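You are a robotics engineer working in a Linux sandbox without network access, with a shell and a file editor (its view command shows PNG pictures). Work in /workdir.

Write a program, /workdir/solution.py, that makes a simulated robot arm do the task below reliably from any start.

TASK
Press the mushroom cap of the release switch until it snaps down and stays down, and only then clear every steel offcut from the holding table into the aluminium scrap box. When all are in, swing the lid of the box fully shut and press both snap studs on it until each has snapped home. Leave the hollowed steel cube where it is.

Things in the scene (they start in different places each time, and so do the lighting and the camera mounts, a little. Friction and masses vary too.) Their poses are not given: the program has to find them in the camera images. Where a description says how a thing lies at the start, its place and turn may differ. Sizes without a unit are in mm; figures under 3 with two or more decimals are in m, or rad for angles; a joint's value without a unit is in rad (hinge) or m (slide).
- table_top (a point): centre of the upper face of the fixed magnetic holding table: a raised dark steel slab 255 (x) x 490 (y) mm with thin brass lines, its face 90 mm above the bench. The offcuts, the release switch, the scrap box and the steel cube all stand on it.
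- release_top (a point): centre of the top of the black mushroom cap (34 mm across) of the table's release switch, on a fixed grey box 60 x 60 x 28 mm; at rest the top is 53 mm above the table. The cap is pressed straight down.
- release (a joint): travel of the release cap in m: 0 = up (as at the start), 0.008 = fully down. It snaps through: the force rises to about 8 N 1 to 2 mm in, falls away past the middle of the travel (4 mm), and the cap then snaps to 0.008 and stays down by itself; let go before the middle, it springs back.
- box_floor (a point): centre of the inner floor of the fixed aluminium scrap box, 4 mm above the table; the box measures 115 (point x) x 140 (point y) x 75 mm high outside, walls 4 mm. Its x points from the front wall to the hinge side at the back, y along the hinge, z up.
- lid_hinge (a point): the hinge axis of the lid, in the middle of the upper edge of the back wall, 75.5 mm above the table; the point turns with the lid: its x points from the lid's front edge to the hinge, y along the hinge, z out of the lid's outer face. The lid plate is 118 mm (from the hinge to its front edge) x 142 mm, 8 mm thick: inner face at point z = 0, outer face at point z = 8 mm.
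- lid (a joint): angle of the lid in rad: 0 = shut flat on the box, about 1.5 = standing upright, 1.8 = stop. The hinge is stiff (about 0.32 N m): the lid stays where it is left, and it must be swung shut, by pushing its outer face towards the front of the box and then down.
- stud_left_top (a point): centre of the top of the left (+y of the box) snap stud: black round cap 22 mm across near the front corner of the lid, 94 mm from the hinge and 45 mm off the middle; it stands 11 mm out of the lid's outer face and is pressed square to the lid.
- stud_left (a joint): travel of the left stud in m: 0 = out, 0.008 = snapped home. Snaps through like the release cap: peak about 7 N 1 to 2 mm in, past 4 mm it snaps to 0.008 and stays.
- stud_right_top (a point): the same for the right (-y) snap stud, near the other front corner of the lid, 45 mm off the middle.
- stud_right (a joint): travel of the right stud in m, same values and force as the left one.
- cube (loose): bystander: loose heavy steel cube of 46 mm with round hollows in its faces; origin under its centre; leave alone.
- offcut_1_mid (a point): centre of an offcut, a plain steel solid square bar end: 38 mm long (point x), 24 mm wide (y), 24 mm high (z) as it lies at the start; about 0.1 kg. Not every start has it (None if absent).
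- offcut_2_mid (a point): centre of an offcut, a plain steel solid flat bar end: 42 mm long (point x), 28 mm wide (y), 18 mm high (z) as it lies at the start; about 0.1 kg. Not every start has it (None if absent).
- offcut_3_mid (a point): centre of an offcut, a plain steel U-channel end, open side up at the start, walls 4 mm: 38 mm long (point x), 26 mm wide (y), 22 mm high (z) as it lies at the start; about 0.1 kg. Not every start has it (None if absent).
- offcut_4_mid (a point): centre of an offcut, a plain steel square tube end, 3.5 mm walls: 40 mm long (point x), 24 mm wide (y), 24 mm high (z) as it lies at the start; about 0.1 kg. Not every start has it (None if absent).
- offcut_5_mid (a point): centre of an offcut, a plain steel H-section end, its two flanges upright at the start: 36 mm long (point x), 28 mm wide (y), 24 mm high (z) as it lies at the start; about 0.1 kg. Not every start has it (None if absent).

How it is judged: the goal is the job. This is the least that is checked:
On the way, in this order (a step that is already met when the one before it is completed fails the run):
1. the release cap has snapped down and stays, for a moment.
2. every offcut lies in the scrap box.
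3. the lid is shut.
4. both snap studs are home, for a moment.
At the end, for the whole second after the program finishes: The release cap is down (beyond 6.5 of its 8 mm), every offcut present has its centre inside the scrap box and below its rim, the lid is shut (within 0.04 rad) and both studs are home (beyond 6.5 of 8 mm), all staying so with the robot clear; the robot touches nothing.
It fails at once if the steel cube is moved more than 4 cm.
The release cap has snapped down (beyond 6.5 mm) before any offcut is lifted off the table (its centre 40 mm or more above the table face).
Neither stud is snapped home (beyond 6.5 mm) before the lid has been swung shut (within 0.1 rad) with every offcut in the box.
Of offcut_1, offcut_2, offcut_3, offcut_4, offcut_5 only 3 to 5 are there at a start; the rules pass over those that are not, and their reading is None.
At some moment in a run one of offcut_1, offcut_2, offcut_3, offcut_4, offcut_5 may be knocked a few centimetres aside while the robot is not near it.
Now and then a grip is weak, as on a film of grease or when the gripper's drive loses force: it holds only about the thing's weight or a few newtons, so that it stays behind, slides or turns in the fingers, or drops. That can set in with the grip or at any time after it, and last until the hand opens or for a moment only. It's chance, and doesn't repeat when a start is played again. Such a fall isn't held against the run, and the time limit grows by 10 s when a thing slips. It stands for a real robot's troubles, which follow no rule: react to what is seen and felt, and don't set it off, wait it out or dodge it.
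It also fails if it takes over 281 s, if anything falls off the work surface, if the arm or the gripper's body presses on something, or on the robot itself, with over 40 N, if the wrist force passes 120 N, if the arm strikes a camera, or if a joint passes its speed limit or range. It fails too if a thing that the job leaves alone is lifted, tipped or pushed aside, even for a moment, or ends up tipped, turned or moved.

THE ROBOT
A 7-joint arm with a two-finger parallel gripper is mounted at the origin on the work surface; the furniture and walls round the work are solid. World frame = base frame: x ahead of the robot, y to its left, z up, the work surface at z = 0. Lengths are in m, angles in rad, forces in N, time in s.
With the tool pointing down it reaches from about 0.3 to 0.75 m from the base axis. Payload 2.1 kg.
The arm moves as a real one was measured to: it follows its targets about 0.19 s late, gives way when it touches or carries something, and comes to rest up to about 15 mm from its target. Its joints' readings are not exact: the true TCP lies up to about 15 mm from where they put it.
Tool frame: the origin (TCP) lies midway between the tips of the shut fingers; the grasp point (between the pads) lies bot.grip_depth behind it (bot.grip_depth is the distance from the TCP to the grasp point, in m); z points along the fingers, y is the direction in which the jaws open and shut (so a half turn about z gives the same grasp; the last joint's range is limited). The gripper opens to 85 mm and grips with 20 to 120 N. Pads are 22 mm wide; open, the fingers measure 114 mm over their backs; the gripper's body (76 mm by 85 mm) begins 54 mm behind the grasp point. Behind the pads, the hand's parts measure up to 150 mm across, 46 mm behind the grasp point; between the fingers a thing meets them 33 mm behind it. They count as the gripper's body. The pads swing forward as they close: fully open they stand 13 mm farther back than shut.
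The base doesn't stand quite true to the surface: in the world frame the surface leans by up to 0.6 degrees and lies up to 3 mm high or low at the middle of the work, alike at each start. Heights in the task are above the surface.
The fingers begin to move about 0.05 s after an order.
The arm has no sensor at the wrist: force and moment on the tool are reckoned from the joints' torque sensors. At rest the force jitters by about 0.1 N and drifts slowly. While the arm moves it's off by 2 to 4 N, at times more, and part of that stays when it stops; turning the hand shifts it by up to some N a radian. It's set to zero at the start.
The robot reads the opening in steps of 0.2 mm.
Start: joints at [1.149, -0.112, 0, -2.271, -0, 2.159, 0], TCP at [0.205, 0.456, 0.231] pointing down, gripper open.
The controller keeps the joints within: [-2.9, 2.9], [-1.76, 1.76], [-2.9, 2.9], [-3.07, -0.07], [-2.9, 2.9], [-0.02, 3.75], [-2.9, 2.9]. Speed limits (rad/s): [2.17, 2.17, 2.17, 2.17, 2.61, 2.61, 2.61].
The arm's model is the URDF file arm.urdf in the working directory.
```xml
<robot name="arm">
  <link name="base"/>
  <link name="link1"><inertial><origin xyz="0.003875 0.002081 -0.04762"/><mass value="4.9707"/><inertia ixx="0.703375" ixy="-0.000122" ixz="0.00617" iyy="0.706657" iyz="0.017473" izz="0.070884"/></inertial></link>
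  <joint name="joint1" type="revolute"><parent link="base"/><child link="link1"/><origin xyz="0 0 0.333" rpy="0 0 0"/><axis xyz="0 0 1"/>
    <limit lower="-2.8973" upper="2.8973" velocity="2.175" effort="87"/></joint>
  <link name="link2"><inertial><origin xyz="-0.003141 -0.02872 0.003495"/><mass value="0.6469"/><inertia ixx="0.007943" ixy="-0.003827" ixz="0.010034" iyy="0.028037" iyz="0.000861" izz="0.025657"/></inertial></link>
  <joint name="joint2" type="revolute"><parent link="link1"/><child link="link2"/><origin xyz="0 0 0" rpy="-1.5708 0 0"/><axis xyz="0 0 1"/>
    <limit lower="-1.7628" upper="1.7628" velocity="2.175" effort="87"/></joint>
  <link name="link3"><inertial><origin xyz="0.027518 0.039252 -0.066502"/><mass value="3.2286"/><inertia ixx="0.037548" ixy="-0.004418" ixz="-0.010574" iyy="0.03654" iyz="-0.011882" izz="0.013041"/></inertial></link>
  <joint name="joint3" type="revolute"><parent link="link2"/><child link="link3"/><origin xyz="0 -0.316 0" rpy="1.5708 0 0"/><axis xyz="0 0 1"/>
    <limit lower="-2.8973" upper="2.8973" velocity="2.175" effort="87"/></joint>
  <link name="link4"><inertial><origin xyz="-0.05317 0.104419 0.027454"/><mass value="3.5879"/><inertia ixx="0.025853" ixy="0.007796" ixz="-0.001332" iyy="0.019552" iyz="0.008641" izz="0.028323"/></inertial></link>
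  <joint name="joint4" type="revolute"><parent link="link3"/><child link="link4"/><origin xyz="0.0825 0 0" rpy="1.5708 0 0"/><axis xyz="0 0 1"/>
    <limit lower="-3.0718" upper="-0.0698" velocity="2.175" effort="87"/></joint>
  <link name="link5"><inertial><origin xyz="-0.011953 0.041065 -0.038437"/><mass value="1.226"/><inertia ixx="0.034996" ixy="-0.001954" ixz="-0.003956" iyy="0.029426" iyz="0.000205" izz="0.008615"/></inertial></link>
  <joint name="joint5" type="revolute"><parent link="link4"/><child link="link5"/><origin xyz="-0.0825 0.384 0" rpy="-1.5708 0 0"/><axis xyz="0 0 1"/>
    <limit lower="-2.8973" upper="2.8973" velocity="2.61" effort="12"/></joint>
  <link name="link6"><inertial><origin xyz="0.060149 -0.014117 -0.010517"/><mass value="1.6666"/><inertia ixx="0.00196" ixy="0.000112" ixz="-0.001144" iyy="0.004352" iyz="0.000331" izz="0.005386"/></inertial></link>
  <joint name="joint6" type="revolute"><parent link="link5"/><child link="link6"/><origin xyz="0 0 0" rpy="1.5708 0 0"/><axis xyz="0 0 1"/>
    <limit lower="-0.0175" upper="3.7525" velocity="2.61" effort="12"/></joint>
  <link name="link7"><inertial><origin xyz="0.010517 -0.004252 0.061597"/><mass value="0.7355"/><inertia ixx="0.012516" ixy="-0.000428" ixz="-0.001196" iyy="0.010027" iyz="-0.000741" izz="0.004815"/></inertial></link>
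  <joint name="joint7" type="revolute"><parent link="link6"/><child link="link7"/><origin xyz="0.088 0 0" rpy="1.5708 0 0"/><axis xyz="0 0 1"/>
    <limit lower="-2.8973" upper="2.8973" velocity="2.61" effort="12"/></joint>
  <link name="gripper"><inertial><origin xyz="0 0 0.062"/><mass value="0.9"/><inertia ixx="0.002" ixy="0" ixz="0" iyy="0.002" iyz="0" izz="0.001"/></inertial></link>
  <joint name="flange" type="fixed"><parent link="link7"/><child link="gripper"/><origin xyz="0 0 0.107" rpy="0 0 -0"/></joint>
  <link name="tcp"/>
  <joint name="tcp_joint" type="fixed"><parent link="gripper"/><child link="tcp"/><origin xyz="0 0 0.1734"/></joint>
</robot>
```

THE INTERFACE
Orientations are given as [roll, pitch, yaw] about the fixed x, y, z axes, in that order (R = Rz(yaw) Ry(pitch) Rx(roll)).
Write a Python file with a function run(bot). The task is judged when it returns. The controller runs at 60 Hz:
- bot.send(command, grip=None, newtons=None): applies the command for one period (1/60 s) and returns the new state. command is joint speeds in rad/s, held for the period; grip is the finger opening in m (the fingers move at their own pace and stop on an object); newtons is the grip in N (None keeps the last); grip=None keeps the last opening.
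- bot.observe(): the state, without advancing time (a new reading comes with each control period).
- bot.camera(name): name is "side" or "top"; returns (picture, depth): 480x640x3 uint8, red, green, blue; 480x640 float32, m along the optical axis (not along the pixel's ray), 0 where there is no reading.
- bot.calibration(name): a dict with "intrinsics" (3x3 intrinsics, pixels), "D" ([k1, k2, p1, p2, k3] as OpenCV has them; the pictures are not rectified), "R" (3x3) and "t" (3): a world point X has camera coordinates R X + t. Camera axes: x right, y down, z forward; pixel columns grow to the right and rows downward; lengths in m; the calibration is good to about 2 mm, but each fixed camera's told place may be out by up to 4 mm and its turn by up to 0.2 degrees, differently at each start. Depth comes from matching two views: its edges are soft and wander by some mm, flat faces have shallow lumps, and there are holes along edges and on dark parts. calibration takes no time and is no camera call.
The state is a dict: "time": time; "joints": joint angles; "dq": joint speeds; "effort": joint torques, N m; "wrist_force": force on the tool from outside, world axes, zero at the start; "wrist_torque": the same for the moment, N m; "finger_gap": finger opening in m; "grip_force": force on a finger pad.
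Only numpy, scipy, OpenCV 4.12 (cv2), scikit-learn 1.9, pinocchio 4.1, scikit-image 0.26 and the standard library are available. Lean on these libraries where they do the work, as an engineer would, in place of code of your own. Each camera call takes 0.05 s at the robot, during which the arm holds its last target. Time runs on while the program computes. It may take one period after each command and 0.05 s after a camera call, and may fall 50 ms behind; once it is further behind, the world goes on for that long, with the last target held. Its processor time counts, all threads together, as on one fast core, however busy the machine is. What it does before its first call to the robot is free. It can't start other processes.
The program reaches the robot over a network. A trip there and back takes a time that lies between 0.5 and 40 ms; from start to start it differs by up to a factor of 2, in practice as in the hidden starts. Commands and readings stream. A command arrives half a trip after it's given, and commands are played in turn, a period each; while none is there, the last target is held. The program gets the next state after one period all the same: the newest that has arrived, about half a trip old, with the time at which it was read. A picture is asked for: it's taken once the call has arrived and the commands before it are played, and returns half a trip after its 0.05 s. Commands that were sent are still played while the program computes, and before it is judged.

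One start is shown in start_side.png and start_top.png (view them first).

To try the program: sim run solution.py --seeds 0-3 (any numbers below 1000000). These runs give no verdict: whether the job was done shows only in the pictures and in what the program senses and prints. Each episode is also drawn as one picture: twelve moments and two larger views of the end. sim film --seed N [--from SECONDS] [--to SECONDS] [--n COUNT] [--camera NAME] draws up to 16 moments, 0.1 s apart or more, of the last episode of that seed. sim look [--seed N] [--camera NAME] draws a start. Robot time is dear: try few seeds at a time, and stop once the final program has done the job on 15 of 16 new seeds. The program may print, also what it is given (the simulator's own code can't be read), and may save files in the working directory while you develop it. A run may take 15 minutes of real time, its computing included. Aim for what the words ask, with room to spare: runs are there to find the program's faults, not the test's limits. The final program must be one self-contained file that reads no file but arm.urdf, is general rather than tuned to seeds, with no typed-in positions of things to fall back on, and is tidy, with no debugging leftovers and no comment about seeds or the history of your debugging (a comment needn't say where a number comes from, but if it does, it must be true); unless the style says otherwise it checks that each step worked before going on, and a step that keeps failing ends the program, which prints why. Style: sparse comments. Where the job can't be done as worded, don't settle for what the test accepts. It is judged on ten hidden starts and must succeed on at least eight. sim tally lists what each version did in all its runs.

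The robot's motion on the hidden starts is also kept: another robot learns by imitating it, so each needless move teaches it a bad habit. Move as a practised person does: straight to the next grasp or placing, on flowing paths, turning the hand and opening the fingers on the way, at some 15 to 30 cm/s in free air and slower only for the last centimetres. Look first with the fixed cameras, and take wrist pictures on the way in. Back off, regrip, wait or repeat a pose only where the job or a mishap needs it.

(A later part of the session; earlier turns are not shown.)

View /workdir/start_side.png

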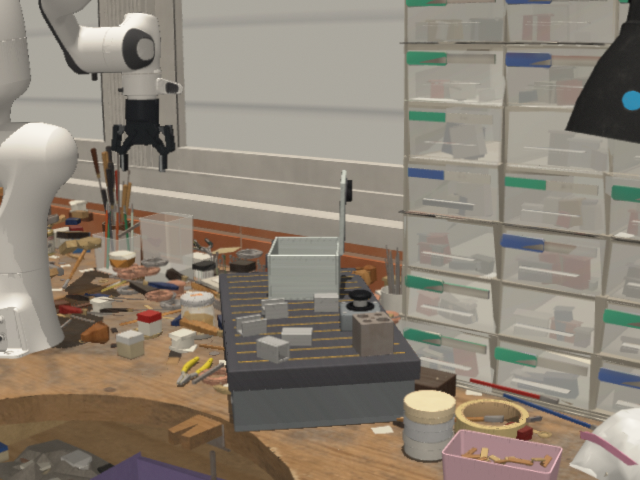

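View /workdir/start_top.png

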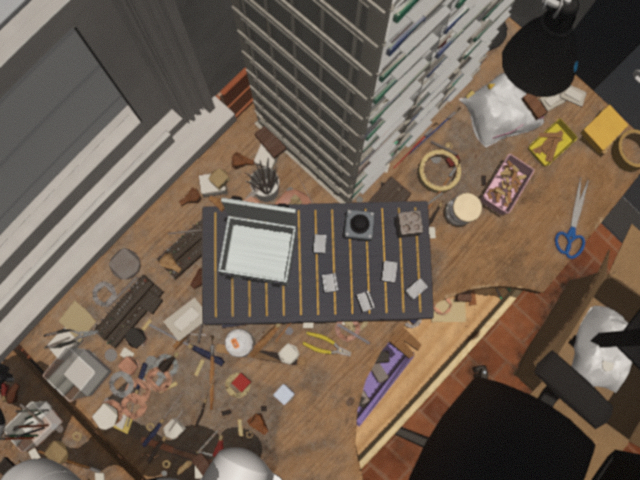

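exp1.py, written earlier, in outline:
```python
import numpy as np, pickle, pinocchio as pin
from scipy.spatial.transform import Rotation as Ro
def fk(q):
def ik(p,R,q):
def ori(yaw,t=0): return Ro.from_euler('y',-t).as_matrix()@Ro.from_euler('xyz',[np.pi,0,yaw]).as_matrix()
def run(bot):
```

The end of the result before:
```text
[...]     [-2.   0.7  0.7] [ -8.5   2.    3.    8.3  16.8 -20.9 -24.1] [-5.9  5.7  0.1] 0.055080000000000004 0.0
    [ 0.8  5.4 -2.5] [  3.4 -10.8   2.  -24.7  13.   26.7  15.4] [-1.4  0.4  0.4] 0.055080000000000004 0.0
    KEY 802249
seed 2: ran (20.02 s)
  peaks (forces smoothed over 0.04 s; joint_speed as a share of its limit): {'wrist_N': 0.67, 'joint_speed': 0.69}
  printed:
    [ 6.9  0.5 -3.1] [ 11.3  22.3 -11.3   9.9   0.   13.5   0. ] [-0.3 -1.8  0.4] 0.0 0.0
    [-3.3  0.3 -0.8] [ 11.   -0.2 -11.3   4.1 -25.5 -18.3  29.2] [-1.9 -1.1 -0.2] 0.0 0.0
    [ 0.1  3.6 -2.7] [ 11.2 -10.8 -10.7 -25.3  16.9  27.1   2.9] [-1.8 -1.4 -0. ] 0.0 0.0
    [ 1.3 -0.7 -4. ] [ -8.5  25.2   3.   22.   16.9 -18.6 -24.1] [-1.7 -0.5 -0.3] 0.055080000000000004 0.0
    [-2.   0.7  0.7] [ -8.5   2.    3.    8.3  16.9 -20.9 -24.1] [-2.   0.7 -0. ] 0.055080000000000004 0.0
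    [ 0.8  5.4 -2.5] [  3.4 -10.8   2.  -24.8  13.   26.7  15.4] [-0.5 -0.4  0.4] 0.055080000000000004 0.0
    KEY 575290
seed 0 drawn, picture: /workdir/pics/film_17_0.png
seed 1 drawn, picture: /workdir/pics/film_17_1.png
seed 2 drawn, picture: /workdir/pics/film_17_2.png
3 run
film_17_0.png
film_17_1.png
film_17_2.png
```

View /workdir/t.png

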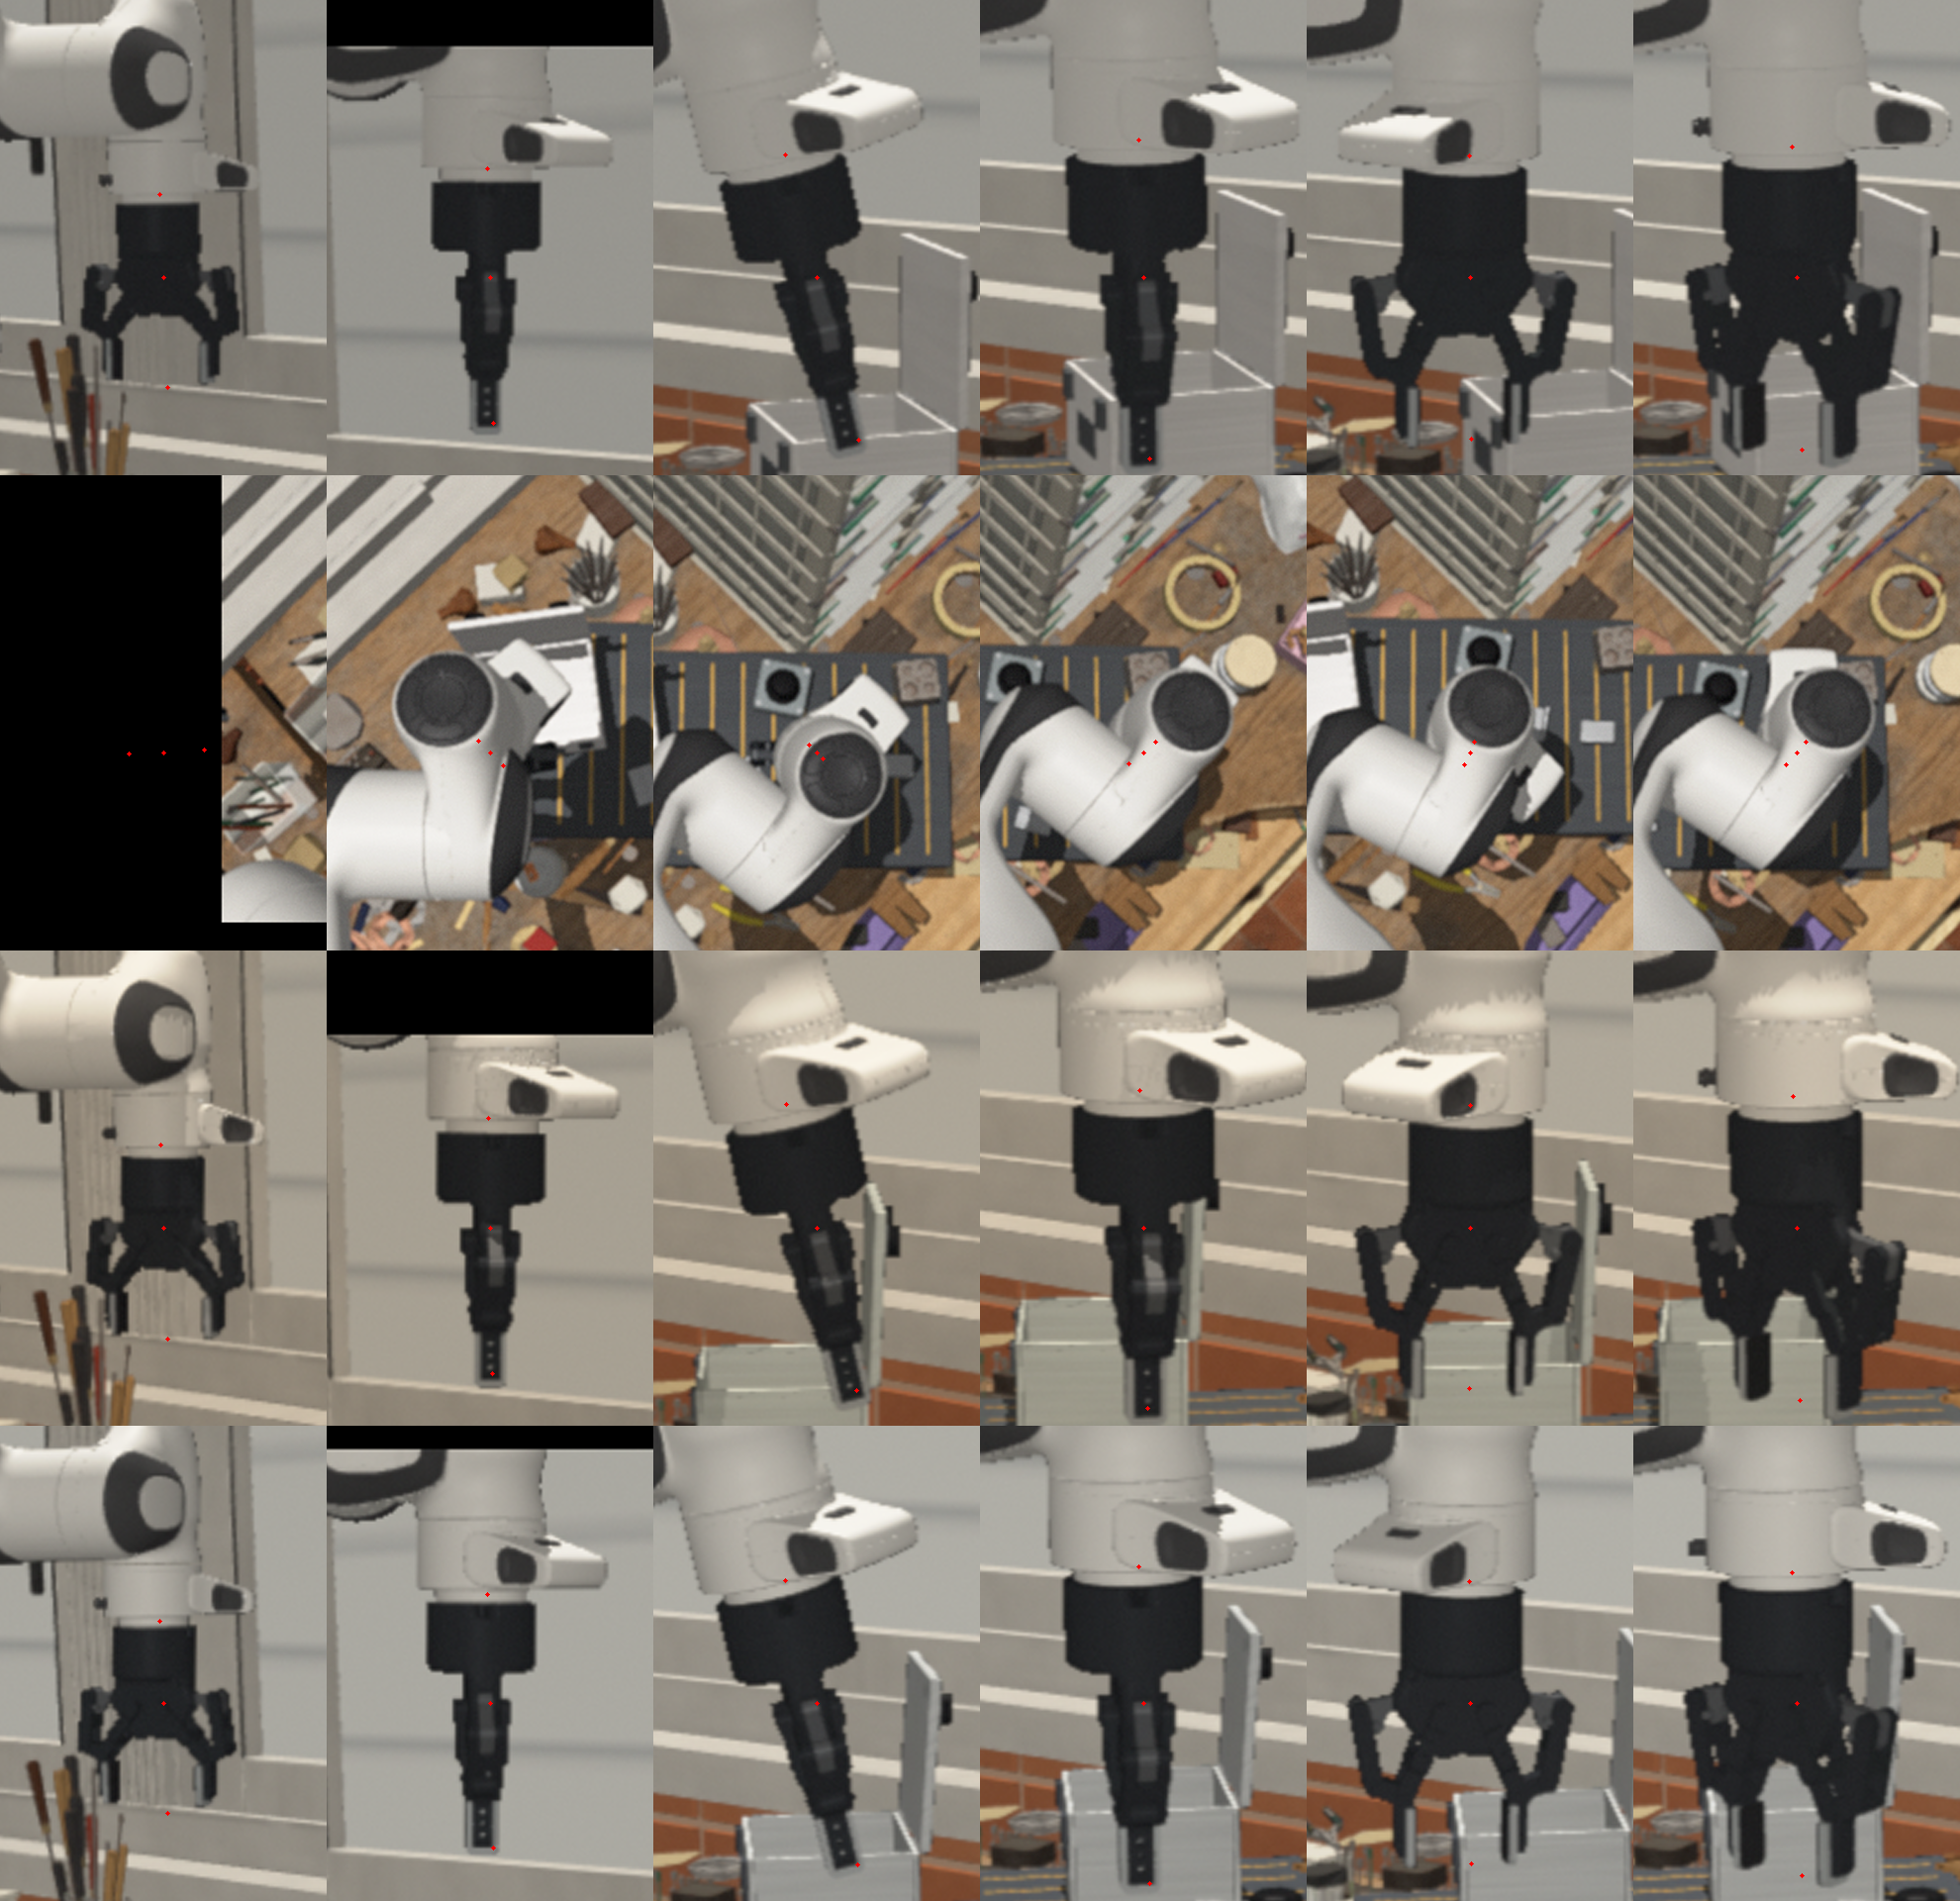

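```bash
cd /workdir; cat > id.py <<'E'
import pickle,numpy as np,pinocchio as pin
from exp1 import *
from scipy.signal import savgol_filter as sg
np.set_printoptions(precision=4,suppress=True,linewidth=170)
d=pickle.load(open('data/e0.pkl','rb'));L=d['log']
qt=np.array([l[0] for l in L]);q=np.array([l[1]['joints'] for l in L]);t=np.array([l[1]['time'] for l in L]);f=np.array([l[1]['wrist_force'] for l in L])
print(t[:6], [s[0]['time'] for s in d['shots']], t[228:234])
v=sg(q,7,2,1,1/60,axis=0);a=sg(q,11,3,2,1/60,axis=0)
Ma=np.array([pin.crba(M,D,x)@y for x,y in zip(q,a)])
for j in range(7):
  for dl in (0,2,4):
    e=(np.roll(qt,dl,0)-q)[:,j];m=abs(v[:,j])>.02;m[:8]=0
    A=np.c_[v[:,j],np.sign(v[:,j]),Ma[:,j],a[:,j],np.ones(len(e))][m];x=np.linalg.lstsq(A,e[m],rcond=None)[0];print(j,dl,x,(A@x-e[m]).std().round(4))
for i in range(230,900,8): print(i,((qt-q)[i]*1e3).round(0),(v[i]).round(2),f[i].round(1),round(L[i][1]['finger_gap'],4))
print([round(l[1]['finger_gap'],3) for l in L[:70:3]])
E
python3 id.py
```

```bash
cd /workdir; cat > v3.py <<'E'
import pickle,cv2,numpy as np
from exp1 import fk
d=pickle.load(open('data/e1.pkl','rb'));c=d['side_cal'];r=[]
for i,ax in((1,0),(4,1),(0,1)):
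    sh=d['shots'][i];p,R=fk(sh[0]['joints'])
    cam=-c['R'].T@c['t'];u=np.cross(R[:,2],p-cam);u/=np.linalg.norm(u);print(u@R)
    A,B=np.meshgrid(np.arange(-90,90,.25),np.arange(200,-20,-.25))
    P=p+A[...,None]*u*1e-3-B[...,None]*R[:,2]*1e-3
    uv=cv2.projectPoints(P.reshape(-1,3),cv2.Rodrigues(c['R'])[0],c['t'],c['intrinsics'],c['D'])[0].reshape(*A.shape,2).astype(np.float32)
    im=cv2.remap(sh[2][0][...,::-1].copy(),uv,None,cv2.INTER_CUBIC)
    for b in range(0,200,20): cv2.line(im,(0,(200-b)*4),(720,(200-b)*4),(0,200,0));cv2.putText(im,str(b),(0,(200-b)*4),0,.5,(0,0,255))
    for a in range(-80,90,20): cv2.line(im,((a+90)*4,0),((a+90)*4,880),(0,200,0));cv2.putText(im,str(a),((a+90)*4,870),0,.5,(0,0,255))
    r.append(im)
cv2.imwrite('t.png',np.hstack(r))
E
python3 v3.py
```

View /workdir/t.png

```text
[0.1167 0.1333 0.15   0.1667 0.1833 0.2   ] [0.0, 3.9333, 7.375, 9.8083, 12.7417, 15.1833, 18.6167] [3.9167 3.9333 4.0583 4.075  4.0917 4.1083]
0 0 [ 0.1777  0.0083 -0.014   0.0313 -0.0013] 0.0041
0 2 [ 0.1455  0.0082 -0.0149  0.027  -0.0012] 0.0041
0 4 [ 0.1129  0.0082 -0.0156  0.0236 -0.0012] 0.0041
1 0 [ 0.2046  0.0201 -0.0026  0.03   -0.0103] 0.007
1 2 [ 0.1763  0.0196 -0.001   0.0216 -0.0102] 0.0071
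1 4 [ 0.1469  0.0191  0.0007  0.0137 -0.0102] 0.0072
2 0 [-0.0309  0.0097 -0.0253 -0.0004  0.0097] 0.0002
2 2 [-0.0309  0.0097 -0.0253 -0.0004  0.0097] 0.0002
2 4 [-0.0309  0.0097 -0.0253 -0.0004  0.0097] 0.0002
3 0 [ 0.2446  0.0198 -0.0434  0.0346  0.0029] 0.0048
3 2 [ 0.2166  0.0192 -0.0414  0.0269  0.0026] 0.0045
3 4 [ 0.1871  0.0188 -0.0394  0.02    0.0023] 0.0042
4 0 [0.1728 0.021  0.0144 0.0097 0.0048] 0.0008
4 2 [0.1424 0.0207 0.0126 0.0051 0.0047] 0.0006
4 4 [0.1107 0.0206 0.0165 0.001  0.0048] 0.0004
5 0 [ 0.1754  0.0204  0.0932  0.0136 -0.0011] 0.0069
5 2 [ 0.1431  0.0205  0.0988  0.0088 -0.0012] 0.007
5 4 [ 0.1103  0.0205  0.1055  0.0046 -0.0012] 0.007
6 0 [0.1912 0.0247 0.1011 0.0125 0.0024] 0.0035
6 2 [ 0.1593  0.0238 -0.0326  0.0073  0.0022] 0.0035
6 4 [ 0.1267  0.0232 -0.1528  0.003   0.002 ] 0.0036
230 [-11. -22.  11. -10.  -0. -14.  -0.] [ 0. -0. -0.  0. -0. -0.  0.] [ 4.7 -3.9 -0.7] 0.0
238 [-12. -22.  11. -10.   0. -12.  -1.] [-0. -0.  0.  0. -0. -0.  0.] [ 4.6 -3.9 -0.7] 0.0
246 [-18. -17.  11. -10.   3.  -6.  -8.] [-0. -0.  0. -0.  0. -0.  0.] [ 4.6 -3.9 -0.9] 0.0
254 [-28.  -7.  11. -10.   8.   9. -24.] [-0.03 -0.   -0.   -0.01 -0.   -0.    0.  ] [ 4.8 -3.9 -0.7] 0.0
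262 [-40.   9.  11.  -9.  16.  34. -48.] [-0.08  0.    0.   -0.02  0.    0.01 -0.06] [ 4.  -3.7 -0.2] 0.0
270 [-53.  29.  11.  -7.  27.  58. -70.] [-0.15  0.06  0.   -0.03  0.    0.16 -0.17] [ 3.4 -3.2  0. ] 0.0
278 [-65.  45.  11.  -4.  40.  74. -88.] [-0.22  0.14  0.   -0.03  0.06  0.27 -0.27] [ 3.7 -4.2 -0.4] 0.0
286 [ -74.   56.   11.   -2.   46.   85. -102.] [-0.28  0.22  0.   -0.02  0.1   0.35 -0.36] [ 3.7 -3.4  0.1] 0.0
294 [ -81.   62.   11.   -0.   50.   93. -113.] [-0.33  0.27  0.   -0.01  0.13  0.41 -0.43] [ 4.2 -3.8 -0.2] 0.0
302 [ -85.   66.   11.   -0.   52.   99. -119.] [-0.37  0.3   0.   -0.01  0.15  0.45 -0.47] [ 4.3 -4.3  0.8] 0.0
310 [ -85.   66.   11.   -0.   53.  101. -122.] [-0.39  0.32  0.   -0.01  0.16  0.47 -0.5 ] [ 5.  -3.7  0.2] 0.0
318 [ -82.   64.   11.   -1.   53.  100. -119.] [-0.39  0.32  0.   -0.    0.16  0.47 -0.5 ] [ 4.6 -4.4  1. ] 0.0
326 [ -76.   59.   11.   -1.   51.   95. -113.] [-0.38  0.31 -0.   -0.    0.15  0.45 -0.48] [ 4.9 -4.5  0.6] 0.0
334 [ -67.   52.   11.   -2.   48.   87. -103.] [-0.35  0.29 -0.   -0.    0.14  0.41 -0.44] [ 4.7 -3.7  0.1] 0.0
342 [-57.  43.  11.  -3.  44.  76. -91.] [-0.3   0.25 -0.    0.    0.12  0.36 -0.38] [ 4.5 -4.4  0.3] 0.0
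350 [-45.  32.  11.  -3.  40.  63. -76.] [-0.24  0.2   0.   -0.    0.1   0.29 -0.31] [ 4.5 -3.8  0.4] 0.0
358 [-33.  22.  11.  -4.  35.  49. -61.] [-0.17  0.15  0.   -0.    0.07  0.21 -0.23] [ 4.7 -5.2  1. ] 0.0
366 [-23.  12.  11.  -4.  31.  37. -47.] [-0.11  0.1  -0.   -0.    0.05  0.14 -0.15] [ 4.  -3.5  1. ] 0.0
374 [-15.   5.  11.  -4.  28.  26. -36.] [-0.05  0.05  0.    0.    0.02  0.07 -0.07] [ 3.9 -4.   1.3] 0.0
382 [-11.   1.  11.  -4.  26.  20. -30.] [-0.01  0.01 -0.   -0.    0.01  0.02 -0.02] [ 3.8 -3.9  1.2] 0.0
390 [-11.   0.  11.  -4.  26.  19. -29.] [-0.   -0.    0.   -0.    0.    0.01 -0.  ] [ 4.1 -3.4  1.2] 0.0
398 [-11.   0.  11.  -4.  26.  18. -29.] [-0.  0. -0. -0.  0.  0. -0.] [ 3.7 -3.3  1. ] 0.0
406 [-11.   0.  11.  -4.  26.  18. -29.] [-0.  0. -0.  0.  0.  0. -0.] [ 3.7 -3.2  1.1] 0.0
414 [-11.   0.  11.  -4.  25.  18. -29.] [-0. -0. -0. -0. -0.  0.  0.] [ 3.7 -3.3  1.1] 0.0
422 [-11.   0.  11.  -4.  26.  18. -29.] [ 0. -0. -0. -0.  0. -0. -0.] [ 3.7 -3.3  1.1] 0.0
430 [-11.   0.  11.  -4.  26.  18. -29.] [ 0.  0.  0.  0. -0.  0.  0.] [ 3.7 -3.3  1.1] 0.0
438 [-12.   2.  11.  -1.  24.  16. -29.] [-0. -0.  0.  0.  0.  0.  0.] [ 3.7 -3.3  1. ] 0.0
446 [-18.  11.  11.  12.  15.   3. -28.] [-0.  0. -0. -0.  0. -0. -0.] [ 3.9 -3.1  1.1] 0.0
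454 [-28.  29.  11.  39.  -3. -24. -26.] [-0.04  0.02 -0.    0.01  0.   -0.   -0.02] [ 4.4 -3.1  1.3] 0.0
462 [-39.  50.  11.  74. -30. -61. -18.] [-0.09  0.09 -0.    0.1  -0.01 -0.07 -0.05] [ 4.1 -3.1  1.3] 0.0
470 [-46.  67.  11.  99. -52. -86. -12.] [-0.14  0.16 -0.    0.25 -0.16 -0.26 -0.01] [ 4.6 -3.6  0.5] 0.0
478 [-49.  77.  11. 112. -59. -97.  -9.] [-0.18  0.22  0.    0.34 -0.23 -0.34 -0.  ] [ 3.9 -4.1  1.6] 0.0
486 [-47.  78.  11. 114. -59. -97.  -7.] [-0.19  0.26  0.    0.38 -0.25 -0.37 -0.  ] [ 4.3 -4.   0.8] 0.0
494 [-40.  71.  11. 104. -54. -89.  -5.] [-0.18  0.26  0.    0.37 -0.23 -0.34  0.  ] [ 3.8 -3.3  0.8] 0.0
502 [-31.  56.  11.  86. -44. -74.  -4.] [-0.14  0.23  0.    0.31 -0.18 -0.27  0.  ] [ 4.1 -4.2  0.1] 0.0
510 [-21.  39.  11.  63. -32. -56.  -3.] [-0.09  0.17  0.    0.22 -0.12 -0.19  0.  ] [ 4.1 -3.7 -0.5] 0.0
518 [-14.  23.  11.  42. -22. -40.  -3.] [-0.04  0.1   0.    0.13 -0.06 -0.1   0.  ] [ 3.5 -5.2 -0. ] 0.0
526 [-11.  14.  11.  31. -18. -32.  -3.] [-0.    0.04  0.    0.05 -0.01 -0.04 -0.  ] [ 3.2 -5.  -0.3] 0.0
534 [-11.  11.  11.  27. -17. -29.  -3.] [ 0.    0.01  0.    0.01 -0.   -0.01  0.  ] [ 3.4 -4.7  0.1] 0.0
542 [-11.  11.  11.  26. -17. -28.  -3.] [ 0.   -0.    0.    0.   -0.   -0.01  0.  ] [ 3.9 -4.3  0.2] 0.0
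550 [-11.  11.  11.  25. -17. -27.  -3.] [ 0.  0.  0.  0. -0. -0. -0.] [ 3.7 -4.5 -0. ] 0.0
558 [-11.  11.  11.  25. -17. -27.  -3.] [ 0.  0.  0.  0. -0. -0. -0.] [ 3.7 -4.5  0.1] 0.0
566 [-11.  11.  11.  25. -17. -27.  -3.] [ 0. -0. -0.  0.  0. -0.  0.] [ 3.7 -4.7  0. ] 0.0
574 [-11.  11.  11.  25. -17. -27.  -2.] [ 0. -0. -0. -0. -0.  0.  0.] [ 3.6 -4.7  0.2] 0.0036
582 [ -9.   8.  11.  21. -17. -26.  16.] [ 0. -0.  0.  0.  0. -0.  0.] [ 3.7 -4.6  0.2] 0.0232
590 [ -2.  -0.  11.  10. -17. -23.  66.] [ 0.   -0.    0.   -0.   -0.   -0.01  0.07] [ 3.7 -5.   0.2] 0.0432
598 [  9. -16.   9. -10. -17. -17. 130.] [-0.   -0.    0.03 -0.    0.   -0.01  0.38] [ 3.6 -4.2 -0.5] 0.0549
606 [ 25. -38.   3. -39. -17.  -8. 194.] [ 0.05 -0.    0.03 -0.02 -0.   -0.    0.7 ] [ 3.2 -5.5  0. ] 0.0551
614 [ 35. -63.   1. -68. -17.   2. 252.] [ 0.12 -0.06  0.01 -0.12 -0.    0.    1.02] [ 5.3 -6.8 -0.2] 0.0551
622 [ 40. -81.  -1. -89. -17.  13. 297.] [ 0.17 -0.15  0.01 -0.21 -0.   -0.    1.3 ] [ 4.3 -7.1 -0.4] 0.0551
630 [  43.  -91.   -2. -102.  -17.   24.  323.] [ 0.2  -0.22  0.01 -0.28 -0.   -0.    1.48] [ 3.6 -7.8 -1.4] 0.0551
638 [  42.  -92.   -3. -107.  -17.   35.  329.] [ 0.2  -0.26  0.   -0.32 -0.    0.02  1.57] [ 3.8 -8.3  0.2] 0.0551
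646 [  40.  -89.   -3. -105.  -17.   39.  315.] [ 0.2  -0.26  0.   -0.34 -0.    0.07  1.55] [ 2.9 -8.7 -0.8] 0.0551
654 [ 35. -82.  -3. -95. -17.  38. 281.] [ 0.18 -0.24 -0.   -0.33  0.    0.08  1.42] [  1.8 -10.4  -1.8] 0.0551
662 [ 29. -72.  -3. -81. -17.  35. 231.] [ 0.15 -0.21 -0.   -0.29  0.    0.07  1.2 ] [  2.6 -10.6  -1. ] 0.0551
670 [ 22. -59.  -3. -65. -17.  31. 172.] [ 0.11 -0.17 -0.   -0.23 -0.    0.06  0.91] [  1.2 -10.    0.2] 0.0551
678 [ 15. -46.  -3. -48. -17.  26. 112.] [ 0.07 -0.12 -0.   -0.16 -0.    0.04  0.6 ] [  1.7 -10.8  -0.7] 0.0551
686 [ 10. -35.  -3. -33. -17.  23.  63.] [ 0.03 -0.07  0.   -0.09 -0.    0.02  0.31] [  0.8 -10.9  -1.3] 0.0551
694 [  8. -28.  -3. -25. -17.  20.  36.] [ 0.   -0.03  0.   -0.04 -0.    0.01  0.11] [  1.1 -11.1  -1.1] 0.0551
702 [  8. -25.  -3. -23. -17.  19.  28.] [-0.   -0.01  0.   -0.01 -0.    0.01  0.03] [  1.  -11.4  -0.9] 0.0551
710 [  9. -25.  -3. -22. -17.  19.  25.] [-0.    0.    0.   -0.    0.    0.    0.01] [  0.7 -11.2  -1. ] 0.0551
718 [  8. -25.  -3. -22. -17.  19.  24.] [0. 0. 0. 0. 0. 0. 0.] [  0.5 -11.1  -0.9] 0.0551
726 [  8. -25.  -3. -22. -17.  19.  24.] [ 0. -0.  0.  0.  0.  0.  0.] [  0.7 -11.1  -0.9] 0.0551
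734 [  9. -25.  -3. -22. -17.  19.  24.] [ 0.  0.  0.  0. -0. -0.  0.] [  0.8 -10.9  -0.8] 0.0551
742 [  9. -25.  -3. -22. -17.  19.  24.] [ 0.  0. -0. -0.  0.  0.  0.] [  0.8 -10.9  -0.8] 0.0551
750 [  8. -25.  -3. -22. -17.  19.  24.] [-0.  0.  0. -0.  0.  0. -0.] [  0.8 -11.   -0.8] 0.0551
758 [  8. -23.  -3. -23. -17.  22.  24.] [-0.    0.   -0.   -0.01  0.    0.01  0.  ] [  0.7 -10.9  -0.7] 0.0551
766 [  8. -19.  -3. -24. -17.  25.  24.] [ 0.   -0.    0.   -0.02  0.    0.02  0.  ] [  0.5 -11.6  -1. ] 0.0551
774 [  8. -15.  -3. -23. -17.  29.  24.] [-0.    0.   -0.   -0.03 -0.    0.04 -0.  ] [ -0.6 -10.9  -0.5] 0.0551
782 [  8.  -9.  -3. -22. -17.  32.  24.] [ 0.   -0.   -0.   -0.04 -0.    0.05  0.  ] [ -0.5 -10.9  -0.3] 0.0551
790 [  9.  -3.  -3. -19. -17.  33.  24.] [-0.   -0.    0.   -0.05 -0.    0.06  0.  ] [  0.2 -11.6  -0.6] 0.0551
798 [  9.   2.  -3. -15. -17.  33.  24.] [-0.    0.   -0.   -0.05 -0.    0.06 -0.  ] [  0.4 -11.2  -0.4] 0.0551
806 [  8.   4.  -3. -12. -17.  31.  24.] [-0.    0.02 -0.   -0.03  0.    0.06  0.  ] [ -0.9 -10.4   0.3] 0.0551
814 [  9.   4.  -3. -10. -17.  28.  24.] [-0.    0.03  0.   -0.02  0.    0.05  0.  ] [ -0.3 -10.5   0.1] 0.0551
822 [  9.   1.  -3.  -9. -17.  25.  24.] [-0.    0.02  0.   -0.01 -0.    0.03  0.  ] [ -0.6 -10.7   0.1] 0.0551
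830 [  8.  -1.  -3.  -8. -17.  22.  24.] [-0.    0.01 -0.   -0.    0.    0.01  0.  ] [ -0.2 -10.8  -0.2] 0.0551
838 [  9.  -2.  -3.  -8. -17.  21.  24.] [-0.  0.  0. -0.  0.  0.  0.] [ -0.  -11.2  -0. ] 0.0551
846 [  9.  -2.  -3.  -8. -17.  21.  24.] [-0.  0.  0.  0.  0.  0. -0.] [ -0.1 -11.4  -0.1] 0.0551
854 [  8.  -2.  -3.  -8. -17.  21.  24.] [-0. -0.  0. -0.  0.  0. -0.] [ -0.1 -11.3  -0.2] 0.0551
862 [  8.  -2.  -3.  -8. -17.  21.  24.] [-0.  0. -0. -0. -0.  0. -0.] [ -0.2 -11.3  -0.1] 0.0551
870 [  8.  -2.  -3.  -8. -17.  21.  24.] [ 0.  0. -0.  0.  0.  0.  0.] [ -0.1 -11.3  -0.2] 0.0551
878 [  9.  -2.  -3.  -8. -17.  21.  24.] [-0.  0. -0.  0.  0. -0.  0.] [ -0.2 -11.3  -0.1] 0.0551
886 [  8.  -2.  -3.  -8. -17.  21.  22.] [-0. -0.  0. -0.  0.  0. -0.] [ -0.2 -11.3  -0.2] 0.0551
894 [  7.  -0.  -3.  -6. -17.  20.   3.] [-0.  0. -0. -0.  0.  0.  0.] [ -0.2 -11.4  -0.2] 0.0551
[0.085, 0.084, 0.078, 0.071, 0.064, 0.057, 0.049, 0.041, 0.033, 0.026, 0.017, 0.01, 0.002, 0.0, 0.0, 0.0, 0.0, 0.0, 0.0, 0.0, 0.0, 0.0, 0.0, 0.0]
```

```text
[ 9.98949237e-01  4.58303548e-02 -3.02263606e-20]
[ 1.45074215e-01 -9.89420776e-01 -1.90909751e-18]
[ 4.73893152e-01  8.80582353e-01 -1.38567832e-20]
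```

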